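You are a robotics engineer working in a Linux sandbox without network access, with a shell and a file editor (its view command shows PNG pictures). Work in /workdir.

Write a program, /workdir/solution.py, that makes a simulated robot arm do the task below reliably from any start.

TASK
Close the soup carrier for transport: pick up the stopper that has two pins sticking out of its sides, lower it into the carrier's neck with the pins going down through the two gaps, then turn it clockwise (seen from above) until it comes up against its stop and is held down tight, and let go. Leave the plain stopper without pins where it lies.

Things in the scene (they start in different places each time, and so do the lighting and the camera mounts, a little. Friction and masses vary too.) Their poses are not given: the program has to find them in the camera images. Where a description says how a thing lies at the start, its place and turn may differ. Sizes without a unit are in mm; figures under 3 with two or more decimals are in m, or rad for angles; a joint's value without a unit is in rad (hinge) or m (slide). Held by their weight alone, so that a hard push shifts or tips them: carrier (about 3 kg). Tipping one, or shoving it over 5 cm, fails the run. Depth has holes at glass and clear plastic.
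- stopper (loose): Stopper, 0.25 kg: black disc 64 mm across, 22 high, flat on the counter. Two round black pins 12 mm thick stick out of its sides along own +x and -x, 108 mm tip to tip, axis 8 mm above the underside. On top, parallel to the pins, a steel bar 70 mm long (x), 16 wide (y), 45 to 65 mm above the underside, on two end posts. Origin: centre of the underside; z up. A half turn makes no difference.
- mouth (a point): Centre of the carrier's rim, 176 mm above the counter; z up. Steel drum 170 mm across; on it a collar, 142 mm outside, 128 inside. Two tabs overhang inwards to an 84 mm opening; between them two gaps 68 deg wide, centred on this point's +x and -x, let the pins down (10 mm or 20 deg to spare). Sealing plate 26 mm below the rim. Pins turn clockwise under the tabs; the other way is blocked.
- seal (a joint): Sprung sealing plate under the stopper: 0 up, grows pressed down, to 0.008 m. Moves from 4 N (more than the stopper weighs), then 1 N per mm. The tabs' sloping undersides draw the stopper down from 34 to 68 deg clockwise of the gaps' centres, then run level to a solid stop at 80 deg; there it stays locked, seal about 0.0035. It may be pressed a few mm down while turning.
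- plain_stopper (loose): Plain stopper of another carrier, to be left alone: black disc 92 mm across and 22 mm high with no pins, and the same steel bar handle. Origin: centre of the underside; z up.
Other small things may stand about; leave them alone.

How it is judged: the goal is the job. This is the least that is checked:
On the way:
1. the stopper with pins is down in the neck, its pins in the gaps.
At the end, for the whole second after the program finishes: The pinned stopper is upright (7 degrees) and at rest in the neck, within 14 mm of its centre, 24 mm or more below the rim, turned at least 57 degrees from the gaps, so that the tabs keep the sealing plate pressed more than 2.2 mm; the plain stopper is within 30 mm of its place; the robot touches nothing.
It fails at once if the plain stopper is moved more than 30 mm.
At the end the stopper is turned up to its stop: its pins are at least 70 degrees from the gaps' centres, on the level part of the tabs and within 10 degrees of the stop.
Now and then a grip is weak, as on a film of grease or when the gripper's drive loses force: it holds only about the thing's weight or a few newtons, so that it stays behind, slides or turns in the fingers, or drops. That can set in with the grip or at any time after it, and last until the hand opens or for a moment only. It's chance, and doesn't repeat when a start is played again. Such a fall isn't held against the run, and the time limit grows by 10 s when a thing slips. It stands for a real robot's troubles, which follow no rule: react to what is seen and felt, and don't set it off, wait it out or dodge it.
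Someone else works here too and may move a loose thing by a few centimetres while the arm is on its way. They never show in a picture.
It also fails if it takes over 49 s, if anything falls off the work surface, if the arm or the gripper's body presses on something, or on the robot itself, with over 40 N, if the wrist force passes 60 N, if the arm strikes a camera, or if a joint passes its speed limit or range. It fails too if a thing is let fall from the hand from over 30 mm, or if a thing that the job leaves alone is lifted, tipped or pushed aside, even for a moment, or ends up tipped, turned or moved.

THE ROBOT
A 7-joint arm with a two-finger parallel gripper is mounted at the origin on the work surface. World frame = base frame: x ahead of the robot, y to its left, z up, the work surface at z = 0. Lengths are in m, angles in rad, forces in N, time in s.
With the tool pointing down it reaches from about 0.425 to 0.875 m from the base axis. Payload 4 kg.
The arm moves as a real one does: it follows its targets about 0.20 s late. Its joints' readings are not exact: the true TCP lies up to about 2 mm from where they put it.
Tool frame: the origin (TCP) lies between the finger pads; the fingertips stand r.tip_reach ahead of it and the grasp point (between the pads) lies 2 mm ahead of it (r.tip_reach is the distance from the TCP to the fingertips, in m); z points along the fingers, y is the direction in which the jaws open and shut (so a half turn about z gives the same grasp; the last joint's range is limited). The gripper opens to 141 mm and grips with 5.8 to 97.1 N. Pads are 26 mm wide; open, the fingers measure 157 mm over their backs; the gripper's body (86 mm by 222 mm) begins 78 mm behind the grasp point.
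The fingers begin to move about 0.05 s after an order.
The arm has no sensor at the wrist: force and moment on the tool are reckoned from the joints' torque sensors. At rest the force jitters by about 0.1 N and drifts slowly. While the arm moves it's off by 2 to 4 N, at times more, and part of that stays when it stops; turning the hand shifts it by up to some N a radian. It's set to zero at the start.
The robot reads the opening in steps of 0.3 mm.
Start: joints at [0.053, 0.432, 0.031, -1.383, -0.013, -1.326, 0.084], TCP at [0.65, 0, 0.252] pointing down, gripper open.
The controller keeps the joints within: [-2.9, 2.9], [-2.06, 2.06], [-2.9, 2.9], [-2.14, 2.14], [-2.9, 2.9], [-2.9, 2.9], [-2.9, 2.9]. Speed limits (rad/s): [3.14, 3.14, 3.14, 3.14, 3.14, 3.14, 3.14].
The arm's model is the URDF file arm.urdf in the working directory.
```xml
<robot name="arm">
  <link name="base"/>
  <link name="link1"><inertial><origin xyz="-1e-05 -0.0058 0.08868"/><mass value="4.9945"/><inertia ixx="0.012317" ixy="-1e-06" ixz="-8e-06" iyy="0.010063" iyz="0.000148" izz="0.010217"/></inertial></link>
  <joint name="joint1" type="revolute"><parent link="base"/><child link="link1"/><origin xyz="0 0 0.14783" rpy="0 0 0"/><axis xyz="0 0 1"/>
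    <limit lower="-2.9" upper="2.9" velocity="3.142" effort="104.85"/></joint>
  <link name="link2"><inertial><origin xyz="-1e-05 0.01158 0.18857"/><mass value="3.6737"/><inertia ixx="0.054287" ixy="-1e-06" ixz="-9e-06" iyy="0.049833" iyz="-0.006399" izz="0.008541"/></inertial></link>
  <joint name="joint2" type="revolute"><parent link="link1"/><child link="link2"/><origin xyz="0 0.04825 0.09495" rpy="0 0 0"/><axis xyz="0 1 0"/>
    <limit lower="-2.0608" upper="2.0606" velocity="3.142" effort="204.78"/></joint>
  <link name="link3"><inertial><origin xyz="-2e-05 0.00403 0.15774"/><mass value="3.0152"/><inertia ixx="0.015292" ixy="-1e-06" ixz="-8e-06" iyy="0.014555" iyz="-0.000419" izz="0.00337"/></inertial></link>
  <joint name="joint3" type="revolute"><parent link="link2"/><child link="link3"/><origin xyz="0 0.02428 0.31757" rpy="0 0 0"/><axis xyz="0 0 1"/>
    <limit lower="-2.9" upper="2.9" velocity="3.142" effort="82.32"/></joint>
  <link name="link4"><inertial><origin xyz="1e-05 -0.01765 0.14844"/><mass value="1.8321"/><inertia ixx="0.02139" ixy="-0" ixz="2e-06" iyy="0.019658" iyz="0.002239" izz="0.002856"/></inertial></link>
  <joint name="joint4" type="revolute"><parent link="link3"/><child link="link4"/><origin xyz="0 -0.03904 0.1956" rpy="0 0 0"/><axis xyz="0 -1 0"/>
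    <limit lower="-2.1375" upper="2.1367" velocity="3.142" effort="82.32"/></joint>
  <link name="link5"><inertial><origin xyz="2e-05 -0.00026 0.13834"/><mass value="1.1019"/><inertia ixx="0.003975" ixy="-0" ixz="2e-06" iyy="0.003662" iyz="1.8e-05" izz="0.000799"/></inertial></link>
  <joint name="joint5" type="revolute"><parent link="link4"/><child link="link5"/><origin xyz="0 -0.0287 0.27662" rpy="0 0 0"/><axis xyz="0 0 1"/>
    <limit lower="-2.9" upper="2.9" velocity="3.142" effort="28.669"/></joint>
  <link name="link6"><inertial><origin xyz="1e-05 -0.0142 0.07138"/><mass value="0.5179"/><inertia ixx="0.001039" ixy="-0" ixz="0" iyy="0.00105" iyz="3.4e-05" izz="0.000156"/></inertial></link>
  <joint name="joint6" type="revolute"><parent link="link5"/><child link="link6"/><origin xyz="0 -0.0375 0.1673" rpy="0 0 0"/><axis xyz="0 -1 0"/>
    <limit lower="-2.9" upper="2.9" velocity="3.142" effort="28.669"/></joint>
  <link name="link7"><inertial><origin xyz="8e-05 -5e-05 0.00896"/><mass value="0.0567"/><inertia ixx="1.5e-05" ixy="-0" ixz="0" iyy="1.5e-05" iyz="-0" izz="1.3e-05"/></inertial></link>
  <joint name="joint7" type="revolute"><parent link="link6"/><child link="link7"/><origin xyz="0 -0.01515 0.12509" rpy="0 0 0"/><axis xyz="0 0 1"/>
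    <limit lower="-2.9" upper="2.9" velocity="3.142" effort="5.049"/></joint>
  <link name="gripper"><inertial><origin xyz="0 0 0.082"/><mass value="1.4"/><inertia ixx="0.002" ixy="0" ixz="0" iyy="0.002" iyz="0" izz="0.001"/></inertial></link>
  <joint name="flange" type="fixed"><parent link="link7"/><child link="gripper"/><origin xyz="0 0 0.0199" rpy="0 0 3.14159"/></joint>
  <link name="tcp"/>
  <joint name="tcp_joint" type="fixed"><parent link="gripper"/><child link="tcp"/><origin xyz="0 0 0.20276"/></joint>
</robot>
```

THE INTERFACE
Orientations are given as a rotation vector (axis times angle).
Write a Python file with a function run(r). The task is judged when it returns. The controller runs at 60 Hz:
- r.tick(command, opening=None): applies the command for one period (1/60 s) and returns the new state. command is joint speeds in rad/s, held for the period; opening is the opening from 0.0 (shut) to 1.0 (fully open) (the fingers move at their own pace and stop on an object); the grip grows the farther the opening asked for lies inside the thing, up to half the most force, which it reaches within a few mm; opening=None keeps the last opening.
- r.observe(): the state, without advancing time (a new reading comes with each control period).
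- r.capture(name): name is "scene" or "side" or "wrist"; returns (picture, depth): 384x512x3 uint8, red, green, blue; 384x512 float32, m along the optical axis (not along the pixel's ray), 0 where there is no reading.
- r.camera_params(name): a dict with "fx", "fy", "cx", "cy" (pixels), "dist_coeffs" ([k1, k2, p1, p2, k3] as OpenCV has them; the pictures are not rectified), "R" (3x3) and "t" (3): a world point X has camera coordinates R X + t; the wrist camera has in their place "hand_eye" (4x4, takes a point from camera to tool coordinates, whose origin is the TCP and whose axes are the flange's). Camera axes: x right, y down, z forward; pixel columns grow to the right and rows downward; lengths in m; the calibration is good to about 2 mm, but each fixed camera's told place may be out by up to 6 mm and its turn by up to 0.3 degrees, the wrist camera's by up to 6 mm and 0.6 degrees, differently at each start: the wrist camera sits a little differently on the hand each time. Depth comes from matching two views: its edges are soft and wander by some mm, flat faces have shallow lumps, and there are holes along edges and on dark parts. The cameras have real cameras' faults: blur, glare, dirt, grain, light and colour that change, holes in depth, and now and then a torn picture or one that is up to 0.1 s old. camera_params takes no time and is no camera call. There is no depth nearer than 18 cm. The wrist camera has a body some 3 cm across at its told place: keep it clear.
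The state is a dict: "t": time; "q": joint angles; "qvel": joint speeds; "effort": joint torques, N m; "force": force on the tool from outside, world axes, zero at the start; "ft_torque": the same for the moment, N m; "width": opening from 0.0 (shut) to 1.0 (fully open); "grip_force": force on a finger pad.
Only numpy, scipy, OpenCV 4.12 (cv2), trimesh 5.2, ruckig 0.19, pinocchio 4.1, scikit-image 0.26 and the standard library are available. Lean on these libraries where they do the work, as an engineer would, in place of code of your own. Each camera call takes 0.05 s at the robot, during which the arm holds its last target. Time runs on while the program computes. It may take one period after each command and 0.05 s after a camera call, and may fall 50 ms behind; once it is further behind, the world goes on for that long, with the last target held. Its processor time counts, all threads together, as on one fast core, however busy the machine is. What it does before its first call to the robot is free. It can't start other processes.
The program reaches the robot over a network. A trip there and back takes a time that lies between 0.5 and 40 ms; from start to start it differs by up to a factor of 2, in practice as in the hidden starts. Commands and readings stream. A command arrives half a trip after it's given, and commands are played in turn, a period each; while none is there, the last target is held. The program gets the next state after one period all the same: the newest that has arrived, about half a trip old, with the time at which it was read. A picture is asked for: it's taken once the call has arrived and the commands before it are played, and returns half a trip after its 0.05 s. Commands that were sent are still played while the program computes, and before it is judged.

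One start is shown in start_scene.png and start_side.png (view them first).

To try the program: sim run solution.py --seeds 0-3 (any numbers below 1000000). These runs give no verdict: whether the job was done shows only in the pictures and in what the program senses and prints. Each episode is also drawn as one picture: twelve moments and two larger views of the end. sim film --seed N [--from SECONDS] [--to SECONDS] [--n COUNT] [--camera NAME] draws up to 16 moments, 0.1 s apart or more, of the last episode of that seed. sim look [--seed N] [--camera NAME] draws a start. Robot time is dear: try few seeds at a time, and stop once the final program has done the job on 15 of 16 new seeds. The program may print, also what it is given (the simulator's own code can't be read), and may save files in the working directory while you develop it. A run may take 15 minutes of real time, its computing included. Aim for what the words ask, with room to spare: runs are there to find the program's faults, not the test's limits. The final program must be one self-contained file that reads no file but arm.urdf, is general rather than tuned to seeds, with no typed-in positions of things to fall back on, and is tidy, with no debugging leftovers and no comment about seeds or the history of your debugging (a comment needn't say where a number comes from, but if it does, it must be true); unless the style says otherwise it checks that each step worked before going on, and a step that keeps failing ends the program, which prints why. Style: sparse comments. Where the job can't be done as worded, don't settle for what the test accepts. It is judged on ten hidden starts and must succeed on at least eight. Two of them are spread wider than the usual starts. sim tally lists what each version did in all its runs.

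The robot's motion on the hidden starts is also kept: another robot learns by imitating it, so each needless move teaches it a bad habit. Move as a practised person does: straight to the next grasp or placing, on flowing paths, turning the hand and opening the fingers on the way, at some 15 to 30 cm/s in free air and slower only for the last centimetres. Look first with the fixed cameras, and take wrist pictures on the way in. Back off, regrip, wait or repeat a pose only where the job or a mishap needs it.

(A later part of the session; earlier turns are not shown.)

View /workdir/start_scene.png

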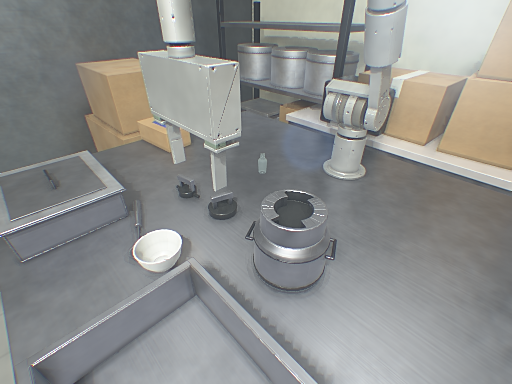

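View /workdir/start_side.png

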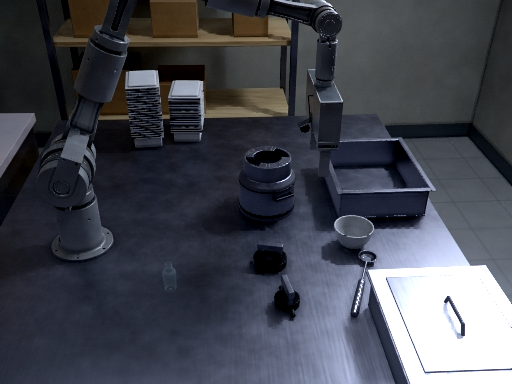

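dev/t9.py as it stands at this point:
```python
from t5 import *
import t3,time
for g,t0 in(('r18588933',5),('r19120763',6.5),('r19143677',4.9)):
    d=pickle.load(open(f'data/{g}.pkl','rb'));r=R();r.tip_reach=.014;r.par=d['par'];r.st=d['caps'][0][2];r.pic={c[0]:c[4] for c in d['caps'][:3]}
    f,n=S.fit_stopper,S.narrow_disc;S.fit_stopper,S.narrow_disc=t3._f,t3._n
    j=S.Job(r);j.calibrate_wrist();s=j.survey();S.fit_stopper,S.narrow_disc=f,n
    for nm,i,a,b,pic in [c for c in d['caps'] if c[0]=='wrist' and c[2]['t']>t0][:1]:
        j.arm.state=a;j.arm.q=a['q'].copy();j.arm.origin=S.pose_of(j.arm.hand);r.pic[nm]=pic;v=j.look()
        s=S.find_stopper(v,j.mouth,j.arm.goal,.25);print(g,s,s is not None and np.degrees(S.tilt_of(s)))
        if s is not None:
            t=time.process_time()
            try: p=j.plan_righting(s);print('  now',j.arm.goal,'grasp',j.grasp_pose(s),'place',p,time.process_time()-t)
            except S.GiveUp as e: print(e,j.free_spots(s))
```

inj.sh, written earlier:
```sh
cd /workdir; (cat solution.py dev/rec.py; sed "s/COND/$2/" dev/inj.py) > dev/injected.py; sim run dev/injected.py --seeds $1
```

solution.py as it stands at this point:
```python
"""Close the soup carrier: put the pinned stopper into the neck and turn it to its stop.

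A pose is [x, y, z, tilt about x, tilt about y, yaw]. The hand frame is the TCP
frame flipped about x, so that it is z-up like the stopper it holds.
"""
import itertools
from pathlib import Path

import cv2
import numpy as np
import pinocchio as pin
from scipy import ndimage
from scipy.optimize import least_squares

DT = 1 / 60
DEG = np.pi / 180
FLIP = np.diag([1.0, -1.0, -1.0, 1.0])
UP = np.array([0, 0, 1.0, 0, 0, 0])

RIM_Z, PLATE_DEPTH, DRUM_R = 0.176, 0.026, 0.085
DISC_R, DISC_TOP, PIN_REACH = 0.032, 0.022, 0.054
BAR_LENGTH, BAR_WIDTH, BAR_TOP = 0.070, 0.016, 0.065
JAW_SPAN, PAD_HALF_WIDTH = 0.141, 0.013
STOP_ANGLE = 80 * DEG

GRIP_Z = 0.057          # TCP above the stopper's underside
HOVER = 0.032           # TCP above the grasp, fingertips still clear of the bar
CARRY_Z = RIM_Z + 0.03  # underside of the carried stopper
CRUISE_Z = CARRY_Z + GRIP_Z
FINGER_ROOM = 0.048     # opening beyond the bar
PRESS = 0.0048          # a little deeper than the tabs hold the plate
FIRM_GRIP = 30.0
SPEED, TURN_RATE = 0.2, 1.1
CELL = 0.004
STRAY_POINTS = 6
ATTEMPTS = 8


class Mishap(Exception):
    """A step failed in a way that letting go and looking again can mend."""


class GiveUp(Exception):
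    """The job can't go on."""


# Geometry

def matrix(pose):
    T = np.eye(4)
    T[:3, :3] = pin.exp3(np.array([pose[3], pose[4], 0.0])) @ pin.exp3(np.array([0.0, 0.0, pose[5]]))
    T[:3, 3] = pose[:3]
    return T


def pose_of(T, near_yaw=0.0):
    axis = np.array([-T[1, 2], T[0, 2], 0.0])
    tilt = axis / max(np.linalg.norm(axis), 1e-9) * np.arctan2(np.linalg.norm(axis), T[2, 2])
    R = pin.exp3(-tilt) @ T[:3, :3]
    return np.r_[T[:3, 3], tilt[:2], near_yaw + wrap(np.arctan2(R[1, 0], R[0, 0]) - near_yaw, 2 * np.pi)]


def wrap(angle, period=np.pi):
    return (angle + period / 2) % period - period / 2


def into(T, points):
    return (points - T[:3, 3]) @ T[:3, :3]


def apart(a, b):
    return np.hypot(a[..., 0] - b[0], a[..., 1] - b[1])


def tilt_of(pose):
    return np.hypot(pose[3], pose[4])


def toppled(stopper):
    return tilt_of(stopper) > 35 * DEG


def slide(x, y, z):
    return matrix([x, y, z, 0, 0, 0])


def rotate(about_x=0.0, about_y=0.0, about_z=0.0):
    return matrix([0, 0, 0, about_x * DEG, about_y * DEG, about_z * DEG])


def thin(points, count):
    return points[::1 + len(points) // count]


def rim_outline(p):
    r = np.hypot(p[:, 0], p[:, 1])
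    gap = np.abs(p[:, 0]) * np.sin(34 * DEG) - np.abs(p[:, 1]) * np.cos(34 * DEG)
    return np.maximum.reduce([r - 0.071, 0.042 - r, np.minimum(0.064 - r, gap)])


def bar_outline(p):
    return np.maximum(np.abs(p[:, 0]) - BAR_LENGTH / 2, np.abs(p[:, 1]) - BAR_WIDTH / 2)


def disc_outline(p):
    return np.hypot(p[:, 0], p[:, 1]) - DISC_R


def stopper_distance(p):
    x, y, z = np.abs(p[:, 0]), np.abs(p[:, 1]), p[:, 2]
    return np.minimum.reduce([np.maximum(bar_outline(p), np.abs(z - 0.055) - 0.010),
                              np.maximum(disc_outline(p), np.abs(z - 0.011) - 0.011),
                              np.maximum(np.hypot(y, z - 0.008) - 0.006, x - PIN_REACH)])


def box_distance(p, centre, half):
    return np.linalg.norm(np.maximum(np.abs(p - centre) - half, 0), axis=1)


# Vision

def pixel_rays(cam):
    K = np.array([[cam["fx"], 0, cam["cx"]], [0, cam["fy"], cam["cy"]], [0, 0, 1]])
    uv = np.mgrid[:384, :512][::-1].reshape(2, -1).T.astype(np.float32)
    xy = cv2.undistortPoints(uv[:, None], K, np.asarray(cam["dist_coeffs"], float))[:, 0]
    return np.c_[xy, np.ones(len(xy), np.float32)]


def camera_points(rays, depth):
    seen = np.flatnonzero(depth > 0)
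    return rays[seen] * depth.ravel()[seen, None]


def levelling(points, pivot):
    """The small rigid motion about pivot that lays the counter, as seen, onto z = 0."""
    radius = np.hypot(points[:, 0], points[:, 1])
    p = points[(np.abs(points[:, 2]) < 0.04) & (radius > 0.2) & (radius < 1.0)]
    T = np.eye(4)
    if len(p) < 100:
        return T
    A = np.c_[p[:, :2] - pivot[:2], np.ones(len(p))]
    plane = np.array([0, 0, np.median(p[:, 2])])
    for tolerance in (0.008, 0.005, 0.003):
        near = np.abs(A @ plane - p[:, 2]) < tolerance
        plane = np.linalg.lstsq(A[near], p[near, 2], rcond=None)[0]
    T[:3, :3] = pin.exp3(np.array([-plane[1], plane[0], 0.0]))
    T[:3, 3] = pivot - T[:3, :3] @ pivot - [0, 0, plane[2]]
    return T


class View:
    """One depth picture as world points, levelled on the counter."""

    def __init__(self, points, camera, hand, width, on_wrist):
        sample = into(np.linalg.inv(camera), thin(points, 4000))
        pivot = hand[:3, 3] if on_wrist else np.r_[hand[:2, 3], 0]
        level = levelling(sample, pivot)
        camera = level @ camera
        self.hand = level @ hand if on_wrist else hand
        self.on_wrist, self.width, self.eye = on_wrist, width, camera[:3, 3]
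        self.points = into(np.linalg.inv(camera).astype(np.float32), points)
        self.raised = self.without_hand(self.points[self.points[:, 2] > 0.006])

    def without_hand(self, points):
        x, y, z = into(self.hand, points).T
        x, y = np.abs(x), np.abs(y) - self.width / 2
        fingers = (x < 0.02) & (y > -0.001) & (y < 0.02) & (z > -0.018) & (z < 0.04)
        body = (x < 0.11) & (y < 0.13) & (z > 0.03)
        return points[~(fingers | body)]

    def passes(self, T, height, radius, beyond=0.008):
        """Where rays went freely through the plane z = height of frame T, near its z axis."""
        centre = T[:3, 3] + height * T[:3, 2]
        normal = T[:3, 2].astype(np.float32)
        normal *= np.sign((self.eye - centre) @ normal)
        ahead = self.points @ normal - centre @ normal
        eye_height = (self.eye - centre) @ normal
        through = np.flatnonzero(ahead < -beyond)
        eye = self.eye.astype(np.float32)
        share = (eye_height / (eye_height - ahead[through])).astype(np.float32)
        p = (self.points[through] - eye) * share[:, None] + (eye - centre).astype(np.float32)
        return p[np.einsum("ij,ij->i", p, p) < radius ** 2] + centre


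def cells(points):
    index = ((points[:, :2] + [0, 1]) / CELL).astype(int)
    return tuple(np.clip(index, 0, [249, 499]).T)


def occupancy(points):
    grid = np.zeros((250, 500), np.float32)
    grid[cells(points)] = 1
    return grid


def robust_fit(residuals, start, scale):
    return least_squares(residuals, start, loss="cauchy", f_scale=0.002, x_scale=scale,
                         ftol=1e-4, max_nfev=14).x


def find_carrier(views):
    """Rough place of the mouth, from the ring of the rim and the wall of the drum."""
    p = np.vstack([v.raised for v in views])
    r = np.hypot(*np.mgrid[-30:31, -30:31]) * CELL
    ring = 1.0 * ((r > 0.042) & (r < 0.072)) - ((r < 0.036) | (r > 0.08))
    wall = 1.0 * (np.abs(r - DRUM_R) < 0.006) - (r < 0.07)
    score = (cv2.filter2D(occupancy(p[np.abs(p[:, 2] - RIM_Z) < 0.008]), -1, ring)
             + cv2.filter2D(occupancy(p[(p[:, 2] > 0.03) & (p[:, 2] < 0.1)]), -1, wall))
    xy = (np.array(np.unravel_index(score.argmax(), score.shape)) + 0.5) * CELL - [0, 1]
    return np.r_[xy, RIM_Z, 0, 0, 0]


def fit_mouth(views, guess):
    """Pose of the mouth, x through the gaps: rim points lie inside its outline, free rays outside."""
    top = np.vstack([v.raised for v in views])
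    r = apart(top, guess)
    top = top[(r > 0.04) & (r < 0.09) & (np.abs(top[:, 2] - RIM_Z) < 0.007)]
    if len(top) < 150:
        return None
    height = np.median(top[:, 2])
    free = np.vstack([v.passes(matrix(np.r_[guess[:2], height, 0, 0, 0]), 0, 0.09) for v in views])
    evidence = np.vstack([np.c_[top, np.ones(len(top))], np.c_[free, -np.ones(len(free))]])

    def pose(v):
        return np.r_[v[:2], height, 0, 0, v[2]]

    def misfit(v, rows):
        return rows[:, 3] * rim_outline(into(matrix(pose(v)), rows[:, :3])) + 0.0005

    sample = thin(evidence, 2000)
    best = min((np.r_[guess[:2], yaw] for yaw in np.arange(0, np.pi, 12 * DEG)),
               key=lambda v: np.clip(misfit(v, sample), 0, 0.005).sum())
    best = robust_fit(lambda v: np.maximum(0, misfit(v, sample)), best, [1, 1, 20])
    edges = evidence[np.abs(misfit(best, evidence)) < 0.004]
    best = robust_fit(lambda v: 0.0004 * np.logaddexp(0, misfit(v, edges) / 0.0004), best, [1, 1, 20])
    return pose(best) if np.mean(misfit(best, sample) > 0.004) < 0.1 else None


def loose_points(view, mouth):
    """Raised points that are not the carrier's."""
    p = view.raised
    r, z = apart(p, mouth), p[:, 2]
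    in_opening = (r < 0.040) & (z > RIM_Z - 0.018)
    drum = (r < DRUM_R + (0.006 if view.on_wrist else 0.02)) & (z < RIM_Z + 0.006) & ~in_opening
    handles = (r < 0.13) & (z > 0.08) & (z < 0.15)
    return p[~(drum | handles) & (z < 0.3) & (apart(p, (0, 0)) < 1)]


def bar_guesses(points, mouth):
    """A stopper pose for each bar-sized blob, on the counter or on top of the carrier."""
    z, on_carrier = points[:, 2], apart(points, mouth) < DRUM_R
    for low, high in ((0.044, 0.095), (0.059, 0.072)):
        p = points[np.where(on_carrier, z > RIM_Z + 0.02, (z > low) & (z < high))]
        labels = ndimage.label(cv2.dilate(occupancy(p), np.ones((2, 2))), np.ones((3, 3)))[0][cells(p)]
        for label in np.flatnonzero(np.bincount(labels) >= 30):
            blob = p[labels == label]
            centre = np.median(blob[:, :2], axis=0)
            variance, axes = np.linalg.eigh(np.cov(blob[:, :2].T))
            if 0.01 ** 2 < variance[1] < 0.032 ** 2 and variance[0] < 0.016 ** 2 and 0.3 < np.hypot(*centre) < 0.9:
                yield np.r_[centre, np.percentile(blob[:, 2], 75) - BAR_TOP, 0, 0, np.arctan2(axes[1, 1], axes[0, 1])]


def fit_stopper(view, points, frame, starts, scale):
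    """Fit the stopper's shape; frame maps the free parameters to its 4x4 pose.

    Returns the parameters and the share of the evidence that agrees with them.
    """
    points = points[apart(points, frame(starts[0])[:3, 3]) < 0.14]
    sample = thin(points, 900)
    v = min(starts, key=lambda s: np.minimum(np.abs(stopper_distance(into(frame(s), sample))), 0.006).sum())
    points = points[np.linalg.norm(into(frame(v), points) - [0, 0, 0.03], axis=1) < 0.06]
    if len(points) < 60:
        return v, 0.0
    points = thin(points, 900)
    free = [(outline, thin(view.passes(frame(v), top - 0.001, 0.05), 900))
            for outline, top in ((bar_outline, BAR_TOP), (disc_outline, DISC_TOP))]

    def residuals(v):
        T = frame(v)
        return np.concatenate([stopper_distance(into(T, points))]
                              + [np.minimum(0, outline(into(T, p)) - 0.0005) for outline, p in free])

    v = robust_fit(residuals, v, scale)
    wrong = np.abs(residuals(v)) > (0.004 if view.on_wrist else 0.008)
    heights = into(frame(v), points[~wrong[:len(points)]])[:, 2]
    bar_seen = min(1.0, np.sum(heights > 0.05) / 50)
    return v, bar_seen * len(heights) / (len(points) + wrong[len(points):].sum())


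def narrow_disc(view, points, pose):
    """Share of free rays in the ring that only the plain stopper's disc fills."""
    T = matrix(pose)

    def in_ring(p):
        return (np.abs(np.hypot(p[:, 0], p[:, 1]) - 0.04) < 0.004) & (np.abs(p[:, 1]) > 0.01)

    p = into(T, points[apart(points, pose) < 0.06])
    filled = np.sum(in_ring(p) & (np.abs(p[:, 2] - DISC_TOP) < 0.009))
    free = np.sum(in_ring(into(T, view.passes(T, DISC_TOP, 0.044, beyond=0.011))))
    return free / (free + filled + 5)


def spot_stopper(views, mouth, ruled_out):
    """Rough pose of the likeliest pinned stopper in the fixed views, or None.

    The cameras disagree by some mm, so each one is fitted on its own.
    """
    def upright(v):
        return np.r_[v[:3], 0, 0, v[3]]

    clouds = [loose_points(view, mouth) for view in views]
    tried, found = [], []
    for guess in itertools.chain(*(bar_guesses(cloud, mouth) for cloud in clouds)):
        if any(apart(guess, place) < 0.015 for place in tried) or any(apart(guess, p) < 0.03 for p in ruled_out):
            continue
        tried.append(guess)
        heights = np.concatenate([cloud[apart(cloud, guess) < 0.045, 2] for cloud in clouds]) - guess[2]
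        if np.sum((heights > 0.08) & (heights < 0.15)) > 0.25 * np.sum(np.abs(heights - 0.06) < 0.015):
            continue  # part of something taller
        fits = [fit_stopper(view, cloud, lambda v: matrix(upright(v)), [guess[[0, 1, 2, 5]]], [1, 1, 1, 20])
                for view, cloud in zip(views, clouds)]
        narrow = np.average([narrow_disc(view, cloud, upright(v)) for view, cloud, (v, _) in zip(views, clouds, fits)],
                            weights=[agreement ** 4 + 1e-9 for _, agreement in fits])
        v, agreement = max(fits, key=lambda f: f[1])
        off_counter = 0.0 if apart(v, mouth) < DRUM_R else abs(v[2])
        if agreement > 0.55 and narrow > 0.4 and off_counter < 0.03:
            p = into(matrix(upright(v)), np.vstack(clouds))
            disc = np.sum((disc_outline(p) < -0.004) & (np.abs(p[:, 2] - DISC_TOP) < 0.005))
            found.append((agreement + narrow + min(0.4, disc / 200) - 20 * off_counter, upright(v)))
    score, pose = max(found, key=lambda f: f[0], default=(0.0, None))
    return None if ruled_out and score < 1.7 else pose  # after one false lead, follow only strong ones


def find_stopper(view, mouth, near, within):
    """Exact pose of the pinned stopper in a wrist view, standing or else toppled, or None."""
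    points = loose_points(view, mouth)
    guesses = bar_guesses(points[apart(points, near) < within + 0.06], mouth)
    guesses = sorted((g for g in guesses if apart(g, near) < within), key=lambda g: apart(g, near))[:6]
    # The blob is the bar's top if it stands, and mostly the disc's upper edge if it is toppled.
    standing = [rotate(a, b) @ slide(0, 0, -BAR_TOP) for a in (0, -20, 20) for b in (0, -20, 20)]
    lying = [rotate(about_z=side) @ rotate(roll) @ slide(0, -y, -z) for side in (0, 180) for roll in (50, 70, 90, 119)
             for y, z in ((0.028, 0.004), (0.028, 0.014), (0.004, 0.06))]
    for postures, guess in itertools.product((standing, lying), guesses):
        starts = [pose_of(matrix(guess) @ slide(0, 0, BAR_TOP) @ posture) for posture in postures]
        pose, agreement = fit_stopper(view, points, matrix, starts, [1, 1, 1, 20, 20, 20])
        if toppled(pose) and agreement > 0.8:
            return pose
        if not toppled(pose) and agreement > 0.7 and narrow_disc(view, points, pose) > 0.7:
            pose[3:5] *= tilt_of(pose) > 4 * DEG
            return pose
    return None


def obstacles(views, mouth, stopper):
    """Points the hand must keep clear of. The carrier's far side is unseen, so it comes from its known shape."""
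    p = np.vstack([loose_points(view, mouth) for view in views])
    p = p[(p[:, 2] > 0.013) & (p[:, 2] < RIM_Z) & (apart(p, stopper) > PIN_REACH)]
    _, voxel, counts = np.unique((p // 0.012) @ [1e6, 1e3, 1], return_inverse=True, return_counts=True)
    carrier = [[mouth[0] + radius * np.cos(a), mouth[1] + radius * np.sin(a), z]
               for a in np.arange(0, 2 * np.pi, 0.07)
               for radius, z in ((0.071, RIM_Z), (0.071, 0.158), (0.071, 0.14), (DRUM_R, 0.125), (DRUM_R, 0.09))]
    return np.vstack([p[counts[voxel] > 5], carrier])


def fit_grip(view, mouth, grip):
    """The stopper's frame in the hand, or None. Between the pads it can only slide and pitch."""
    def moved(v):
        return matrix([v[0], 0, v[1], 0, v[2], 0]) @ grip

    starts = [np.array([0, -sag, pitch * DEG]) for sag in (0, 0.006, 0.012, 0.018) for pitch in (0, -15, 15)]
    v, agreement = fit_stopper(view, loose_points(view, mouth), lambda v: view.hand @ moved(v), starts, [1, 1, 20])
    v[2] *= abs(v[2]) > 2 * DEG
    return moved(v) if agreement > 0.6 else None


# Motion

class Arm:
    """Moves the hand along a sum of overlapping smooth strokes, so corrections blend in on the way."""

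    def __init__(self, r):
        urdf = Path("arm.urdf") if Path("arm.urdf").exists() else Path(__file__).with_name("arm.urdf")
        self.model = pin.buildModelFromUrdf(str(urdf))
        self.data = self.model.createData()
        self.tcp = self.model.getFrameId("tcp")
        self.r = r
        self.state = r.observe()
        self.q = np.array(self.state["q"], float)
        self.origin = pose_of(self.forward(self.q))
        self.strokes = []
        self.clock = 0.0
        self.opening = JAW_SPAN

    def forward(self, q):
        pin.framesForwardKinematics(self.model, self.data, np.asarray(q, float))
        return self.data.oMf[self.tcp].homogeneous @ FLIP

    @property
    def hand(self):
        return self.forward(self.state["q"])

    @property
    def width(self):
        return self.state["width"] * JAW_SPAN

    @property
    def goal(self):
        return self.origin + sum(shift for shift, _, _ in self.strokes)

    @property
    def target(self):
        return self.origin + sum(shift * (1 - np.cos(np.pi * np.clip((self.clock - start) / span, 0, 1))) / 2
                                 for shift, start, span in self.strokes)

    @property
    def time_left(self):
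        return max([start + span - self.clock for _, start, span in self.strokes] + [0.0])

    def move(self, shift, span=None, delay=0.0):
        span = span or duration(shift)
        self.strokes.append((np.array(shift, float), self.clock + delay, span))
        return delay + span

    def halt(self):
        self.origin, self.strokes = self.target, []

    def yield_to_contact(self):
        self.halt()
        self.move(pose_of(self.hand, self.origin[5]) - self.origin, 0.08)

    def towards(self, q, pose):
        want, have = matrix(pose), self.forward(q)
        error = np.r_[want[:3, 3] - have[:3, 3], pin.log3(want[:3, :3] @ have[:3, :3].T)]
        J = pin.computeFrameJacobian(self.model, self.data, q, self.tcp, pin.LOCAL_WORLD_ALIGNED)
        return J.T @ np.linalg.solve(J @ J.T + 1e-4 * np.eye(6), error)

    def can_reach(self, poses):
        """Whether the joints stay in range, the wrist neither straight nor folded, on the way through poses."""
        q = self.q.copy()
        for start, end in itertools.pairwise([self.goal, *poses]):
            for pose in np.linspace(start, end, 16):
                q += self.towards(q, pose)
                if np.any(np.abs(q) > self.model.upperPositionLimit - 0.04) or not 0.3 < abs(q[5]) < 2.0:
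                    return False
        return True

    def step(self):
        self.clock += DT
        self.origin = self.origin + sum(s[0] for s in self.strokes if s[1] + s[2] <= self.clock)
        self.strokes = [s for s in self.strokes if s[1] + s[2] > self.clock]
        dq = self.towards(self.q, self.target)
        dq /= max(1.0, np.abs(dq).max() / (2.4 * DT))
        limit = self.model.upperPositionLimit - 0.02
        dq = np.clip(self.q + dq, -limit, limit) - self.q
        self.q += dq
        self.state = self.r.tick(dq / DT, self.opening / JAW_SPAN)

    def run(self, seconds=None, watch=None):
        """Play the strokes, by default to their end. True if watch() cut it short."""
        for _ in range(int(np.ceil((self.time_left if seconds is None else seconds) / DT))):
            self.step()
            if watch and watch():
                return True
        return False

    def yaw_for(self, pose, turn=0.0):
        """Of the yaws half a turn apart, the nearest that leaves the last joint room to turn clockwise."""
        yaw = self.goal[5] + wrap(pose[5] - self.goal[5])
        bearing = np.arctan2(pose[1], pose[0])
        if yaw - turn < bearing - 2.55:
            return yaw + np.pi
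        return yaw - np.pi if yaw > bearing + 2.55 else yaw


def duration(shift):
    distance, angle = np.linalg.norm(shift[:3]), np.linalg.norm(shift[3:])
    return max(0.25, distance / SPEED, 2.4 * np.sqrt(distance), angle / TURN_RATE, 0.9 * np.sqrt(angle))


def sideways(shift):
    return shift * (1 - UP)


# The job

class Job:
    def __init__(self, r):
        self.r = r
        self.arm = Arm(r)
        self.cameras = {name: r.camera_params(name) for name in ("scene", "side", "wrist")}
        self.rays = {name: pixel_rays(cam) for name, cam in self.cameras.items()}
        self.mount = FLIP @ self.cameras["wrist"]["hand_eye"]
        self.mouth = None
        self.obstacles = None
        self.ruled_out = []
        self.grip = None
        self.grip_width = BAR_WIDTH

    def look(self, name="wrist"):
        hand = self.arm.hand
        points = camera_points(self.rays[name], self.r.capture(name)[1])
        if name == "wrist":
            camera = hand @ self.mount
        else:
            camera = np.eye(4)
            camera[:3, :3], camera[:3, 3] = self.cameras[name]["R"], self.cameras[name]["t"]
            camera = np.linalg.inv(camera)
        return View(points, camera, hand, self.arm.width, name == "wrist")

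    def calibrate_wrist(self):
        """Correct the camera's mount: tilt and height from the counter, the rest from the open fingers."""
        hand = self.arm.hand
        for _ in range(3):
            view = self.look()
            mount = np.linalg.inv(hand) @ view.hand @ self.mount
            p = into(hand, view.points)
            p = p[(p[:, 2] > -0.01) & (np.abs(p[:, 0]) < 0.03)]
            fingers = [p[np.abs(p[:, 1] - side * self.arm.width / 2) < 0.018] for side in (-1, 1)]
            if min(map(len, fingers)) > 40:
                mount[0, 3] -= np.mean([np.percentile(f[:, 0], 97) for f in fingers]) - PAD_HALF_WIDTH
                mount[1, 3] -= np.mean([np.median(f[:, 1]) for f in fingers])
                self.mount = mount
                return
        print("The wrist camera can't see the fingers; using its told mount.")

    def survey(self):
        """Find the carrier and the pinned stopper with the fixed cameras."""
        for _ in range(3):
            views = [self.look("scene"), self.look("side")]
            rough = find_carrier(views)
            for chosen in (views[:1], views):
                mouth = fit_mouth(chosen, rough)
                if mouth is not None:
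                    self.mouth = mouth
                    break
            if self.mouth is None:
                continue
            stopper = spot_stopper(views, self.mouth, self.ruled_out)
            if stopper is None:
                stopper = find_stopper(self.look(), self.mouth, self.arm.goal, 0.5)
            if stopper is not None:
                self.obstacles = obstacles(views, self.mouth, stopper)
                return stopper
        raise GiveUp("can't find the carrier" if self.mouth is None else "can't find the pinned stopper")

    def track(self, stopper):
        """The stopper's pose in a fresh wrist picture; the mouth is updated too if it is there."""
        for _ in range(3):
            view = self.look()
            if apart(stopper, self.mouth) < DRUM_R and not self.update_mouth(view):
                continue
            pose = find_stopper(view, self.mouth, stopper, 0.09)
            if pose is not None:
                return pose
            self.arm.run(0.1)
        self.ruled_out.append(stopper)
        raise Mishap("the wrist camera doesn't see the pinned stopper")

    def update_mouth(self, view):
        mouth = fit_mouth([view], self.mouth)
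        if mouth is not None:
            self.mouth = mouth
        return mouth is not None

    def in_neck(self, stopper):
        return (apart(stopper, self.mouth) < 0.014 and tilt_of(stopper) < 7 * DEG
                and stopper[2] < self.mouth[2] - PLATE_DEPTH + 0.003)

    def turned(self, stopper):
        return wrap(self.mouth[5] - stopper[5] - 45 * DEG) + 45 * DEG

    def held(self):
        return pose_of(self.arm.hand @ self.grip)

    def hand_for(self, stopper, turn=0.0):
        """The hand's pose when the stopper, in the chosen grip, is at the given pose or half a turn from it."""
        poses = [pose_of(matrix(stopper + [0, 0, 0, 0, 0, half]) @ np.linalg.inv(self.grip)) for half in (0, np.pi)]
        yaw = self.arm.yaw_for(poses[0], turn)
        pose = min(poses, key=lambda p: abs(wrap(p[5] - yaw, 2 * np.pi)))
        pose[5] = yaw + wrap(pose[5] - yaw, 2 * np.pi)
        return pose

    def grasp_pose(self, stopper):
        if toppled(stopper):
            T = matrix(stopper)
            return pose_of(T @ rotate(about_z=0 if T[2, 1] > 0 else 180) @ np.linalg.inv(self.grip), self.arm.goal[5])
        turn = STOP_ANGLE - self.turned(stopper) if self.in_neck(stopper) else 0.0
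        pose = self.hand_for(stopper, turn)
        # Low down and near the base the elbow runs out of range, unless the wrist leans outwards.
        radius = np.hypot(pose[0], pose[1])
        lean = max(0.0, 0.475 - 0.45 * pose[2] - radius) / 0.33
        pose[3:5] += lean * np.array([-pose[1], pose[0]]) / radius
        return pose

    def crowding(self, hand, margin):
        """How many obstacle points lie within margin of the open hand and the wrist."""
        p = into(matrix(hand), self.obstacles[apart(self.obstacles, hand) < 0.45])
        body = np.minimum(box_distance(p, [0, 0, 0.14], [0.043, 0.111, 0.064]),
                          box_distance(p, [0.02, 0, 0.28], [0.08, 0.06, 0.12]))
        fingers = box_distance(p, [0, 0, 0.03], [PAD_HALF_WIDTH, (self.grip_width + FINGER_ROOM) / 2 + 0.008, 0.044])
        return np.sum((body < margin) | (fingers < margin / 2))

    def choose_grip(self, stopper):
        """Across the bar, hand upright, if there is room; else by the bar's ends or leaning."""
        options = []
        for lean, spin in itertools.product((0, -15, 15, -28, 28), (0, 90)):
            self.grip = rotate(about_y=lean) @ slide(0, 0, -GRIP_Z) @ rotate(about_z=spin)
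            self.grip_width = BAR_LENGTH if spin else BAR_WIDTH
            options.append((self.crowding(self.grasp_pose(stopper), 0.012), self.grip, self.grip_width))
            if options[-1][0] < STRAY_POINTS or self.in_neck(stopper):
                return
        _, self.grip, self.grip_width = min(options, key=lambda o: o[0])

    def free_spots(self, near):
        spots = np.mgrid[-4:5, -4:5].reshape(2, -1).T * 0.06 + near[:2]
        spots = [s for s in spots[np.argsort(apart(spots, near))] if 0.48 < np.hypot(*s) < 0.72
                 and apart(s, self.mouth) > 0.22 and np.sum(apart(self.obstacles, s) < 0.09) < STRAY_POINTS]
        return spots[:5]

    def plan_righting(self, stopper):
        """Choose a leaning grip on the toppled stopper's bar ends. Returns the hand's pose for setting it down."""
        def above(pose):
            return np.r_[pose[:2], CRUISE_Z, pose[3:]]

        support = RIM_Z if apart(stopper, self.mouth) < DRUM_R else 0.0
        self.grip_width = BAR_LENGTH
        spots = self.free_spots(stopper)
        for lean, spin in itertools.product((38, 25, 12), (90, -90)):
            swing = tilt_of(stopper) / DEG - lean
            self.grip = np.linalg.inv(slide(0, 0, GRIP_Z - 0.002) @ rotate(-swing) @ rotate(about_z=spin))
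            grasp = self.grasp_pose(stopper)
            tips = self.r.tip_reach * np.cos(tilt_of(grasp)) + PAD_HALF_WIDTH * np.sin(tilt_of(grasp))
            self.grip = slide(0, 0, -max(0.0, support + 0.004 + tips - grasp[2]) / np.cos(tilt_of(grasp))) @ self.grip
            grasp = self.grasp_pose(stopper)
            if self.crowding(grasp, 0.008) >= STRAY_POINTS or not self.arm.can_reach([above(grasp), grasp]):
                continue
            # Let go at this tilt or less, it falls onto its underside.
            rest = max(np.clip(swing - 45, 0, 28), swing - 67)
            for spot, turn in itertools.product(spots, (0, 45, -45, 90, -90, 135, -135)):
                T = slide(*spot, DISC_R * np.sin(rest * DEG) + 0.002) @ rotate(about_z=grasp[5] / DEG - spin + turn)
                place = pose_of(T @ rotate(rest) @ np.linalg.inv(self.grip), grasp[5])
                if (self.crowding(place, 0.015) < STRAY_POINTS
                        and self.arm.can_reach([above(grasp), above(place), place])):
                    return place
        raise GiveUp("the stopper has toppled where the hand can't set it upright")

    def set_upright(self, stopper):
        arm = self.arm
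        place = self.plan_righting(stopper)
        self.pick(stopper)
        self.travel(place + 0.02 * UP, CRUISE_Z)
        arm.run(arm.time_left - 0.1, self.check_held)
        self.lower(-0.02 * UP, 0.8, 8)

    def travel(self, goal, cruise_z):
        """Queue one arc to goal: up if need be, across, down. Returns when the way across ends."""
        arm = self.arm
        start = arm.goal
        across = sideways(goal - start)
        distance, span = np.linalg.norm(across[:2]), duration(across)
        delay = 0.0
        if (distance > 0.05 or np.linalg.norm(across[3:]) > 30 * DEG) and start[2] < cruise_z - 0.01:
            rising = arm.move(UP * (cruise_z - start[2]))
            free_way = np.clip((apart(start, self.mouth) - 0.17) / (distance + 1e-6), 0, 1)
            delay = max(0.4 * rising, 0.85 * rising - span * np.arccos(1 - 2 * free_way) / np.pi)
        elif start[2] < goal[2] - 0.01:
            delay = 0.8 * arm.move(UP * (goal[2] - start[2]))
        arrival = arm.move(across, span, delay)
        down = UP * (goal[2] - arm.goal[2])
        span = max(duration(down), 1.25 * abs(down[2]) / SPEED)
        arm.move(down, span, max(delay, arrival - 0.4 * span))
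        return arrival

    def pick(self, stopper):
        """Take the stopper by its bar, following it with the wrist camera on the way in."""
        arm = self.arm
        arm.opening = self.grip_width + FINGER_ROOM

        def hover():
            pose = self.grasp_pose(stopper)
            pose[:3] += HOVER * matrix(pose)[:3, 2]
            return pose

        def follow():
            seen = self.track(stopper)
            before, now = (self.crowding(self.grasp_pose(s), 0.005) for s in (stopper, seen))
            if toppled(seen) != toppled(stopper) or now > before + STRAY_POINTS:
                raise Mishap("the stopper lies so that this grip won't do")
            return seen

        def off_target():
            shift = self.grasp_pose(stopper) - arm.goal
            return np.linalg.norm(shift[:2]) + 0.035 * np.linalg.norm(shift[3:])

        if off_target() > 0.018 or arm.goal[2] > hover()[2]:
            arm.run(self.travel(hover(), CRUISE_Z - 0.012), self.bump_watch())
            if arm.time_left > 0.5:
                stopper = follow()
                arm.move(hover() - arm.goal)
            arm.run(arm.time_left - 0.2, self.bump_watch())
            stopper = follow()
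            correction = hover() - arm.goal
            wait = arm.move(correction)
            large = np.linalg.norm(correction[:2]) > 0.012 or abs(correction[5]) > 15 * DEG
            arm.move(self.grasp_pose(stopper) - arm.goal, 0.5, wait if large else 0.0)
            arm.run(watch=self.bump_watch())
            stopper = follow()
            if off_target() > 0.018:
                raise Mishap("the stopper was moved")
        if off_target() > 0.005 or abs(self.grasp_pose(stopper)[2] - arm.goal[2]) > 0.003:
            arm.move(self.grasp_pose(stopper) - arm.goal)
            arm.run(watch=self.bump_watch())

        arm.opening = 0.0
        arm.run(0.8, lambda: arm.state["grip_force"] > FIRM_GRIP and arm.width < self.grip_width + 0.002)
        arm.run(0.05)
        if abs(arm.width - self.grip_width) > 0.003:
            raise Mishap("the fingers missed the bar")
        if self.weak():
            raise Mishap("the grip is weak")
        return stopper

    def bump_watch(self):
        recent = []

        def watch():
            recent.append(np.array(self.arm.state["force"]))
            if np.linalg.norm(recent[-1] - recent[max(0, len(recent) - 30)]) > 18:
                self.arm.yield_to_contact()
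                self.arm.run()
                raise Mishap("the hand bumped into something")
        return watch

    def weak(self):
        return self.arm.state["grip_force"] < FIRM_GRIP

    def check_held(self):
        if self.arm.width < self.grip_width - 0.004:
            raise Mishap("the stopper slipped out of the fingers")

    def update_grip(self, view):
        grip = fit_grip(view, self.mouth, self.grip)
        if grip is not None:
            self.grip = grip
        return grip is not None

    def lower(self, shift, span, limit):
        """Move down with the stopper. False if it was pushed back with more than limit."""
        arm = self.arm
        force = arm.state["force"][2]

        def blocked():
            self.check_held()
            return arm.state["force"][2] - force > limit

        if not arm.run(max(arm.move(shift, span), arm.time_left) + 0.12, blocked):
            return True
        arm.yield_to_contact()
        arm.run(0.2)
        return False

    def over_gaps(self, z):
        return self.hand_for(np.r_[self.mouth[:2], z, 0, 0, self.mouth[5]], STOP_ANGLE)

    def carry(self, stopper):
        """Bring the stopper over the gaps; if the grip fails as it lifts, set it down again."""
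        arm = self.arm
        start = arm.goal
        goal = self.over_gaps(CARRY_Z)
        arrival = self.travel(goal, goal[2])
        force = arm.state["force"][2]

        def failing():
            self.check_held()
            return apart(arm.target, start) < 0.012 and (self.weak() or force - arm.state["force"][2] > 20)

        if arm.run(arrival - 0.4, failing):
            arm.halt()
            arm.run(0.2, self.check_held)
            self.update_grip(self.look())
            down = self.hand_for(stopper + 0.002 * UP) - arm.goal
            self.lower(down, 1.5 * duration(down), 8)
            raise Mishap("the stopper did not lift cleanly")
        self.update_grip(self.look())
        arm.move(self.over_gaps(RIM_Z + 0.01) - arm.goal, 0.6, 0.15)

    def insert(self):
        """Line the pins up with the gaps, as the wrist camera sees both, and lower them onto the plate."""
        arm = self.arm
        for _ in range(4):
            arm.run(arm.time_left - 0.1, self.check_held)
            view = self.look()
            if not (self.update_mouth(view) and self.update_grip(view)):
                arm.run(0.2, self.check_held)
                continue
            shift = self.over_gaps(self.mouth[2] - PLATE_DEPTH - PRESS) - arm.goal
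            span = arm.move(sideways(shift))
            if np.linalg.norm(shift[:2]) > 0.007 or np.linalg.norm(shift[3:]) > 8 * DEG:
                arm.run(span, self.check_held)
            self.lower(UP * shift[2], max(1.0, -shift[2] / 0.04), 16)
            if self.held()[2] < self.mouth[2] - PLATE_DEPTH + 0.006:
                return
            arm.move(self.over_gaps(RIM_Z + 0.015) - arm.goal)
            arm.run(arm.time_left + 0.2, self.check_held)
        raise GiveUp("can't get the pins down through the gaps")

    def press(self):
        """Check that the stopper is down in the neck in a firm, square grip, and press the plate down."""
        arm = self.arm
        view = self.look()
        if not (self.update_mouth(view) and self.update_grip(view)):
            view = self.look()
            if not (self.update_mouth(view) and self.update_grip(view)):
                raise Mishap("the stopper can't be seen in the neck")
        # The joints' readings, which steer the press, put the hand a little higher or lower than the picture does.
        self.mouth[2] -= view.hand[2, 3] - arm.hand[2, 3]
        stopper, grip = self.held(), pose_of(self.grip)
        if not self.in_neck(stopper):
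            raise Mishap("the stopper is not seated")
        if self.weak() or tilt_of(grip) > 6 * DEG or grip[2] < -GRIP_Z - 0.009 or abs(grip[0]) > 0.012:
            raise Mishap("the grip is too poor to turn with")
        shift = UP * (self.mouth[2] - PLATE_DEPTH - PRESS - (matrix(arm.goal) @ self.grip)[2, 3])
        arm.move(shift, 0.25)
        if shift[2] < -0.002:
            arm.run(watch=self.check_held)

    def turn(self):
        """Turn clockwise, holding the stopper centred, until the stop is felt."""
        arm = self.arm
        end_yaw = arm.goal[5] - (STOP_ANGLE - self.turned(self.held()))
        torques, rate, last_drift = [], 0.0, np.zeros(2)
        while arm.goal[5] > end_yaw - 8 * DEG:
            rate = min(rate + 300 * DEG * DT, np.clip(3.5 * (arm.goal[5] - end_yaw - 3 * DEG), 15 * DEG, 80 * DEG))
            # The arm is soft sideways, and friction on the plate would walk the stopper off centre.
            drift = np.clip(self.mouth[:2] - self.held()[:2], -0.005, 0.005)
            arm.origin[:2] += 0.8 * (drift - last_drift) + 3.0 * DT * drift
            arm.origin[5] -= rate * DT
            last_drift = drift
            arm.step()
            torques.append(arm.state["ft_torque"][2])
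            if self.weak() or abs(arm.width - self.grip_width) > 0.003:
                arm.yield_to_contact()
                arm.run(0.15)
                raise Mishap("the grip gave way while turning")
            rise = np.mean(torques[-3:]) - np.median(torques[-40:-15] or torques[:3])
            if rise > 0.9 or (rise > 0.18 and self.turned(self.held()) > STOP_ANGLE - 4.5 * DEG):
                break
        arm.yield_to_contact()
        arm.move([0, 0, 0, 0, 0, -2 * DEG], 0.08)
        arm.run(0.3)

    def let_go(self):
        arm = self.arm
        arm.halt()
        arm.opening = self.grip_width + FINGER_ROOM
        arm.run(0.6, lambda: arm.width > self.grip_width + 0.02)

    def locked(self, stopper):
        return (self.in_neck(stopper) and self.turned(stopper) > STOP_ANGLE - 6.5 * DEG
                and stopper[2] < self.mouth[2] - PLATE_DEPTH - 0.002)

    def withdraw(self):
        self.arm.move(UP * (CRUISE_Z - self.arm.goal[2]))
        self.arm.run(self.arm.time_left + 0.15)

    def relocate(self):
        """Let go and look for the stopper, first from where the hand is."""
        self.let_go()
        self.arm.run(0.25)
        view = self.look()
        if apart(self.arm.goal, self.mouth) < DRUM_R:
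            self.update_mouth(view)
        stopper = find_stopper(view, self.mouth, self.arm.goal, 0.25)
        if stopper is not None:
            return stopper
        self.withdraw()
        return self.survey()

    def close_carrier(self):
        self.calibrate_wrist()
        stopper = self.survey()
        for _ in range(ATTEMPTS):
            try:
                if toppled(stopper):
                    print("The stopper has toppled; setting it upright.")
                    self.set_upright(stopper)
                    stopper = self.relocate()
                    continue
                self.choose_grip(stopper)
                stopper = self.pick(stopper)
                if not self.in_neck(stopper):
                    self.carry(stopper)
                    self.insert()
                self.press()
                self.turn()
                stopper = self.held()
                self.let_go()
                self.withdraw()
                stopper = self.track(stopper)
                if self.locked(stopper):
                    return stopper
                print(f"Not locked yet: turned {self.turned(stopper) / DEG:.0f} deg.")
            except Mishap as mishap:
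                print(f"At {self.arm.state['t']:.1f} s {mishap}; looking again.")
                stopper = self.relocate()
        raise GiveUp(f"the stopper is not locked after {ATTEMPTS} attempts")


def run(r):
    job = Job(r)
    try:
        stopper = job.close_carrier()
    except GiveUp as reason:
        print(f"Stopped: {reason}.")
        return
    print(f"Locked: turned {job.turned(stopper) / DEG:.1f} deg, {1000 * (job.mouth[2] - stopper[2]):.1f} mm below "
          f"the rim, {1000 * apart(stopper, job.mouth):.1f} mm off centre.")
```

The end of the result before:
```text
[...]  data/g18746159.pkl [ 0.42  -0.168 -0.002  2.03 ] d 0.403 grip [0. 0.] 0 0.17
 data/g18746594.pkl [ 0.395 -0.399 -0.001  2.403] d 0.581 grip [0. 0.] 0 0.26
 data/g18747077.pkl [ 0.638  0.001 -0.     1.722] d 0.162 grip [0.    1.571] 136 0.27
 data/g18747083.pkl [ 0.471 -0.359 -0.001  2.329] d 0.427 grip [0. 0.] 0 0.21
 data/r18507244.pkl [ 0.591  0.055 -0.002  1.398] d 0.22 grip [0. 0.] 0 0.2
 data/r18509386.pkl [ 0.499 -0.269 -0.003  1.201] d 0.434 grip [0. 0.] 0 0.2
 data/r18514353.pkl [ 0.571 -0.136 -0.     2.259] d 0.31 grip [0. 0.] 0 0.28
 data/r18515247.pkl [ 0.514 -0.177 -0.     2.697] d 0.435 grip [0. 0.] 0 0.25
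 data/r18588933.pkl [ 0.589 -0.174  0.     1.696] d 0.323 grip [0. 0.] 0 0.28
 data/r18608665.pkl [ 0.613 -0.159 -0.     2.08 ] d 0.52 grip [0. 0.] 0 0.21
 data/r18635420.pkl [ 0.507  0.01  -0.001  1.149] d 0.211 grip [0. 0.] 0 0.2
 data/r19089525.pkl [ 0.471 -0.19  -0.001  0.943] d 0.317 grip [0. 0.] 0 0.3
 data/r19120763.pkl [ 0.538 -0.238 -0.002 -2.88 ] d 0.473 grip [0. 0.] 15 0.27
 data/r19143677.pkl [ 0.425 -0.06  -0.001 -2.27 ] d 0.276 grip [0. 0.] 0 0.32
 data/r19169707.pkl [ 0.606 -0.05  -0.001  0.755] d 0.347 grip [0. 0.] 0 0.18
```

```bash
cd /workdir; export OMP_NUM_THREADS=1 OPENBLAS_NUM_THREADS=1; sed -i "s/for g,t0 in.*/for g,t0 in(('r19143677',4.9),):/; s/\[:1\]:/[:6]:/" dev/t9.py; python dev/t9.py; python dev/plot.py r19143677
```

View /workdir/pics/w.png

```text
r19143677 None False
      fit [ 0.5356 -0.1073 -0.0026 -0.1054 -0.0134 -2.5191] 0.45 0.019s
      fit [ 0.525  -0.089   0.0369  1.7379  1.1042  0.5605] 0.92 0.010s
r19143677 [ 0.525  -0.089   0.0369  1.7379  1.1042  0.5605] 117.97261190220777
  now [ 0.5421 -0.09    0.2406 -0.0058 -0.0031  0.6545] grasp [ 0.5561 -0.1378  0.023   0.5567  0.3606  2.1377] place [ 0.5133 -0.1565  0.0749 -0.4871  0.7652  0.5669] 0.04205252800000003
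      fit [ 0.5394 -0.1118 -0.0039 -0.1914 -0.0951 -2.5106] 0.49 0.012s
      fit [ 0.5539  0.1133  0.018   0.4478 -0.1174  2.269 ] 0.56 0.014s
      fit [ 0.5543  0.1136  0.0181  0.3939 -0.1783  2.2789] 0.54 0.014s
      fit [ 0.6483  0.1075  0.0253  0.4166  0.2177 -2.4105] 0.15 0.016s
      fit [ 0.5245 -0.0893  0.0372  1.7406  1.0995  0.5613] 0.93 0.010s
r19143677 [ 0.5245 -0.0893  0.0372  1.7406  1.0995  0.5613] 117.96022296854949
  now [ 0.5404 -0.1019  0.2151 -0.0048  0.0006  0.6638] grasp [ 0.5553 -0.1381  0.023   0.5595  0.3561  2.1345] place [ 0.5125 -0.1569  0.0747 -0.4846  0.7665  0.5637] 0.040253425999999926
      fit [ 0.5393 -0.1106 -0.0034 -0.1332 -0.1292 -2.5911] 0.48 0.012s
      fit [ 0.5614  0.1052  0.0237  0.1553 -0.3878  2.3298] 0.51 0.019s
      fit [ 0.5245 -0.0889  0.037   1.7388  1.0961  0.5595] 0.93 0.010s
r19143677 [ 0.5245 -0.0889  0.037   1.7388  1.0961  0.5595] 117.76844142730724
  now [ 0.5414 -0.102   0.1899 -0.0031  0.0001  0.6729] grasp [ 0.5554 -0.1377  0.023   0.5594  0.3563  2.1337] place [ 0.5125 -0.1565  0.0747 -0.4822  0.7641  0.5629] 0.040655307000000085
      fit [ 0.5377 -0.1088 -0.0035 -0.1252 -0.0704 -2.5222] 0.5 0.012s
      fit [ 0.7531 -0.0071  0.0289  0.5329 -0.8252  2.142 ] 0.46 0.016s
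      fit [ 0.754  -0.0069  0.0288  0.5571 -0.838   2.1541] 0.47 0.016s
      fit [ 0.565   0.1022  0.0222  0.1464 -0.4464  2.4637] 0.69 0.017s
      fit [ 0.5657  0.1016  0.022   0.2002 -0.3743  2.4835] 0.66 0.016s
      fit [ 0.5241 -0.0891  0.0373  1.7349  1.1115  0.5661] 0.95 0.009s
r19143677 [ 0.5241 -0.0891  0.0373  1.7349  1.1115  0.5661] 118.05499693835269
  now [ 0.5415 -0.1023  0.1337 -0.002  -0.001   0.6722] grasp [ 0.5552 -0.1376  0.023   0.5564  0.361   2.1412] place [ 0.5122 -0.1568  0.0746 -0.4906  0.7647  0.5704] 0.039566825999999944
      fit [ 0.5346 -0.1063 -0.0023 -0.0616 -0.0008 -2.536 ] 0.47 0.011s
      fit [ 0.5246 -0.0893  0.0369  1.7379  1.1059  0.5678] 0.93 0.009s
r19143677 [ 0.5246 -0.0893  0.0369  1.7379  1.1059  0.5678] 118.02568154123746
  now [ 0.5408 -0.1003  0.2622 -0.001  -0.0006  0.6697] grasp [ 0.5557 -0.1382  0.023   0.5602  0.3551  2.1373] place [ 0.5129 -0.1568  0.0749 -0.4873  0.7662  0.5665] 0.05846841700000005
```

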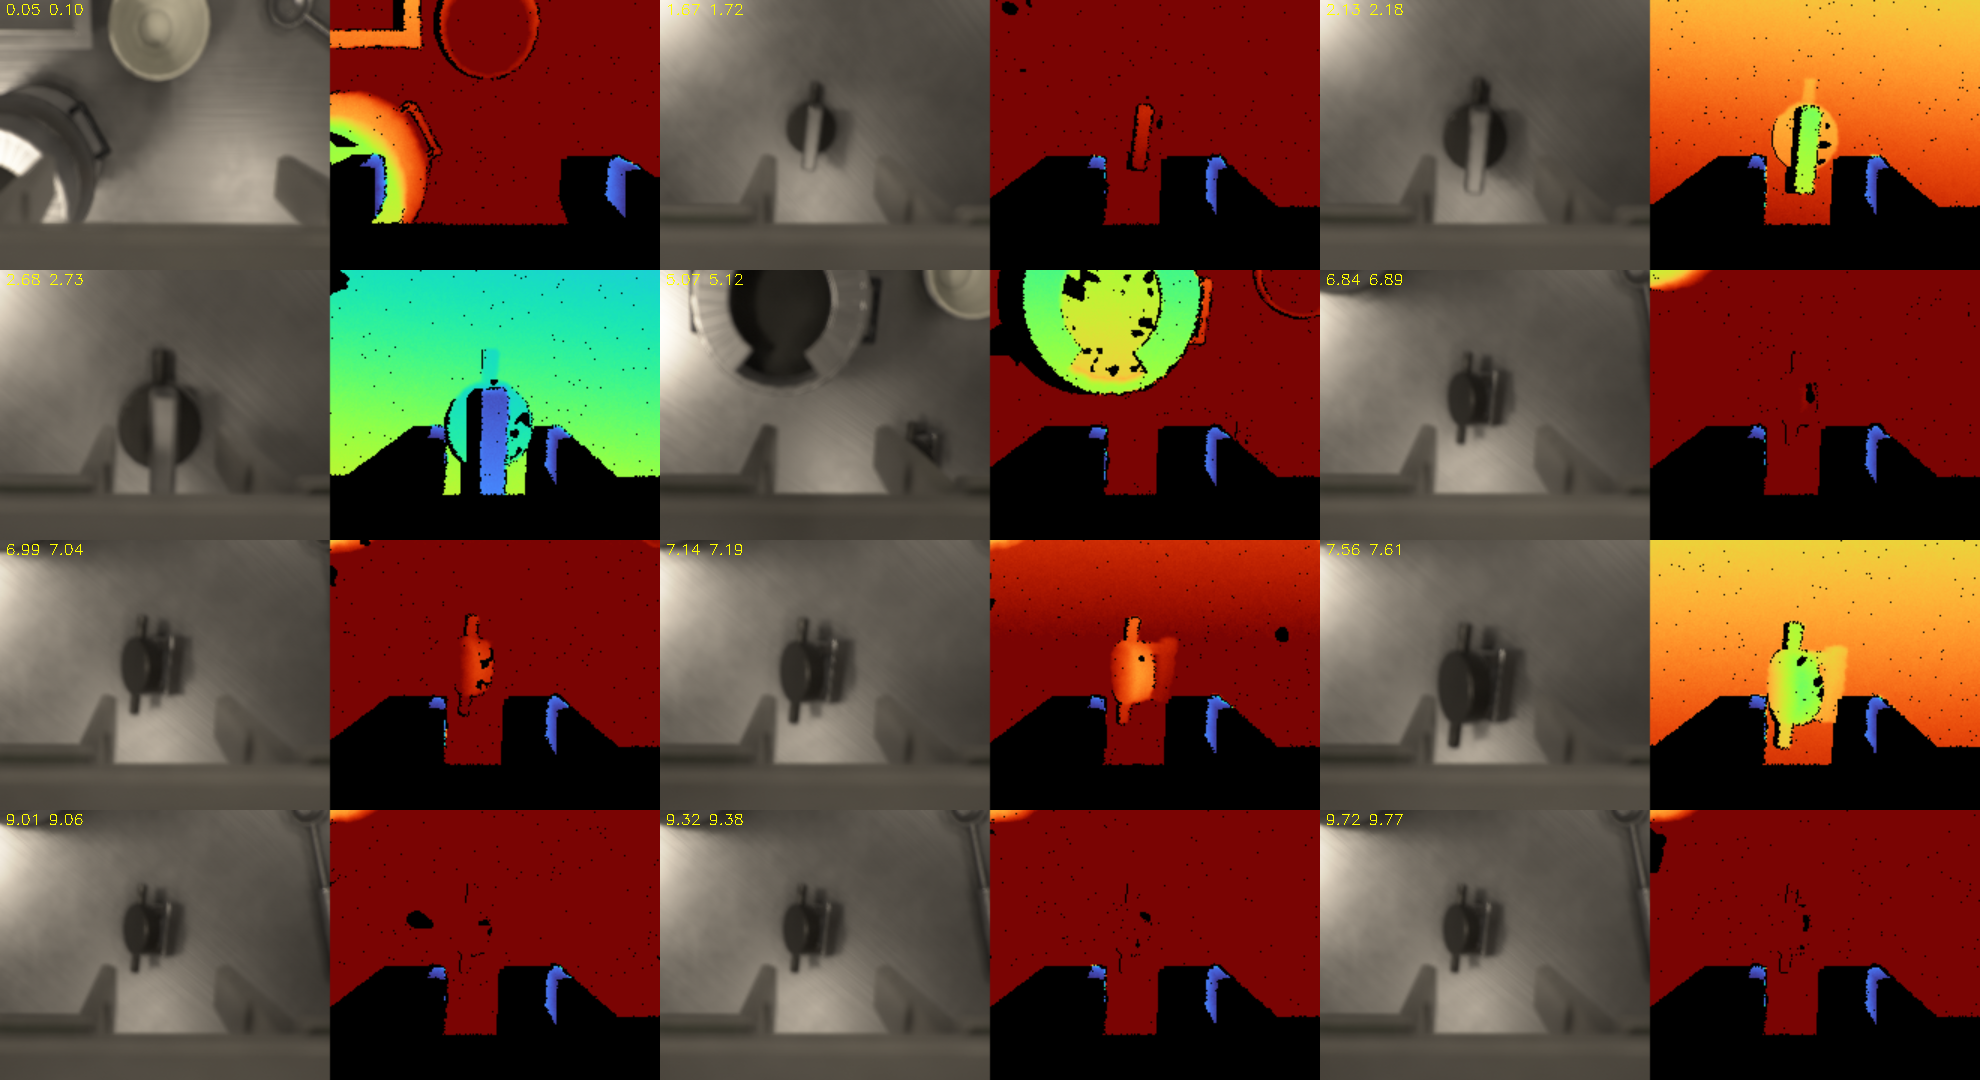

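```bash
cd /workdir; python - <<'E'
s=open('solution.py').read()
def rep(a,b):
    global s
    assert s.count(a)==1,(s.count(a),a);s=s.replace(a,b)
rep("""        if toppled(pose) and agreement > 0.8:
            return pose
        if not toppled(pose) and agreement > 0.7 and narrow_disc(view, points, pose) > 0.7:
""","""        if agreement > 0.78 and (toppled(pose) or narrow_disc(view, points, pose) > 0.7):
""")
rep("(0.006 if view.on_wrist else 0.02)","(0.012 if view.on_wrist else 0.02)")
open('solution.py','w').write(s)
E
bash dev/inj.sh 17 "d<0.32 and h[2]>0.2" ; bash dev/inj.sh 16 "d<0.07"; bash dev/inj.sh 20 "h[2]>0.25"
```

```text
seed 17: ran (28.01 s, 1.11 s of it while the program computed)
  peaks (forces smoothed over 0.04 s; joint_speed as a share of its limit): {'wrist_N': 9.09, 'joint_speed': 0.6}
  printed:
    inject at 4.04 [ 0.444 -0.052  0.201] d 0.258
    At 4.4 s the stopper slipped out of the fingers; looking again.
    At 6.8 s the stopper lies so that this grip won't do; looking again.
    The stopper has toppled; setting it upright.
    Locked: turned 76.7 deg, 29.5 mm below the rim, 1.1 mm off centre.
    log r19502762
seed 17 drawn, picture: /workdir/pics/film_60_17.png
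1 run
seed 16: ran (27.81 s, 0.77 s of it while the program computed)
  peaks (forces smoothed over 0.04 s; joint_speed as a share of its limit): {'wrist_N': 7.07, 'joint_speed': 0.71}; upsets: ['stopper was moved 20 mm at 1.3 s']
  printed:
    inject at 5.77 [0.488 0.165 0.264] d 0.067
    At 6.2 s the stopper slipped out of the fingers; looking again.
    The stopper has toppled; setting it upright.
    At 10.2 s the stopper slipped out of the fingers; looking again.
    The stopper has toppled; setting it upright.
    Locked: turned 76.9 deg, 29.4 mm below the rim, 0.6 mm off centre.
    log r19534780
seed 16 drawn, picture: /workdir/pics/film_61_16.png
1 run
seed 20: ran (8.39 s, 0.42 s of it while the program computed)
  peaks (forces smoothed over 0.04 s; joint_speed as a share of its limit): {'wrist_N': 4.93, 'joint_speed': 0.38}; upsets: ['stopper was moved 26 mm at 1.2 s']
  printed:
    inject at 4.54 [ 0.553 -0.123  0.251] d 0.294
    At 4.9 s the stopper slipped out of the fingers; looking again.
    The stopper has toppled; setting it upright.
    At 6.6 s the stopper lies so that this grip won't do; looking again.
    The stopper has toppled; setting it upright.
    Stopped: the stopper has toppled where the hand can't set it upright.
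    log r19545111
seed 20 drawn, picture: /workdir/pics/film_62_20.png
1 run
```

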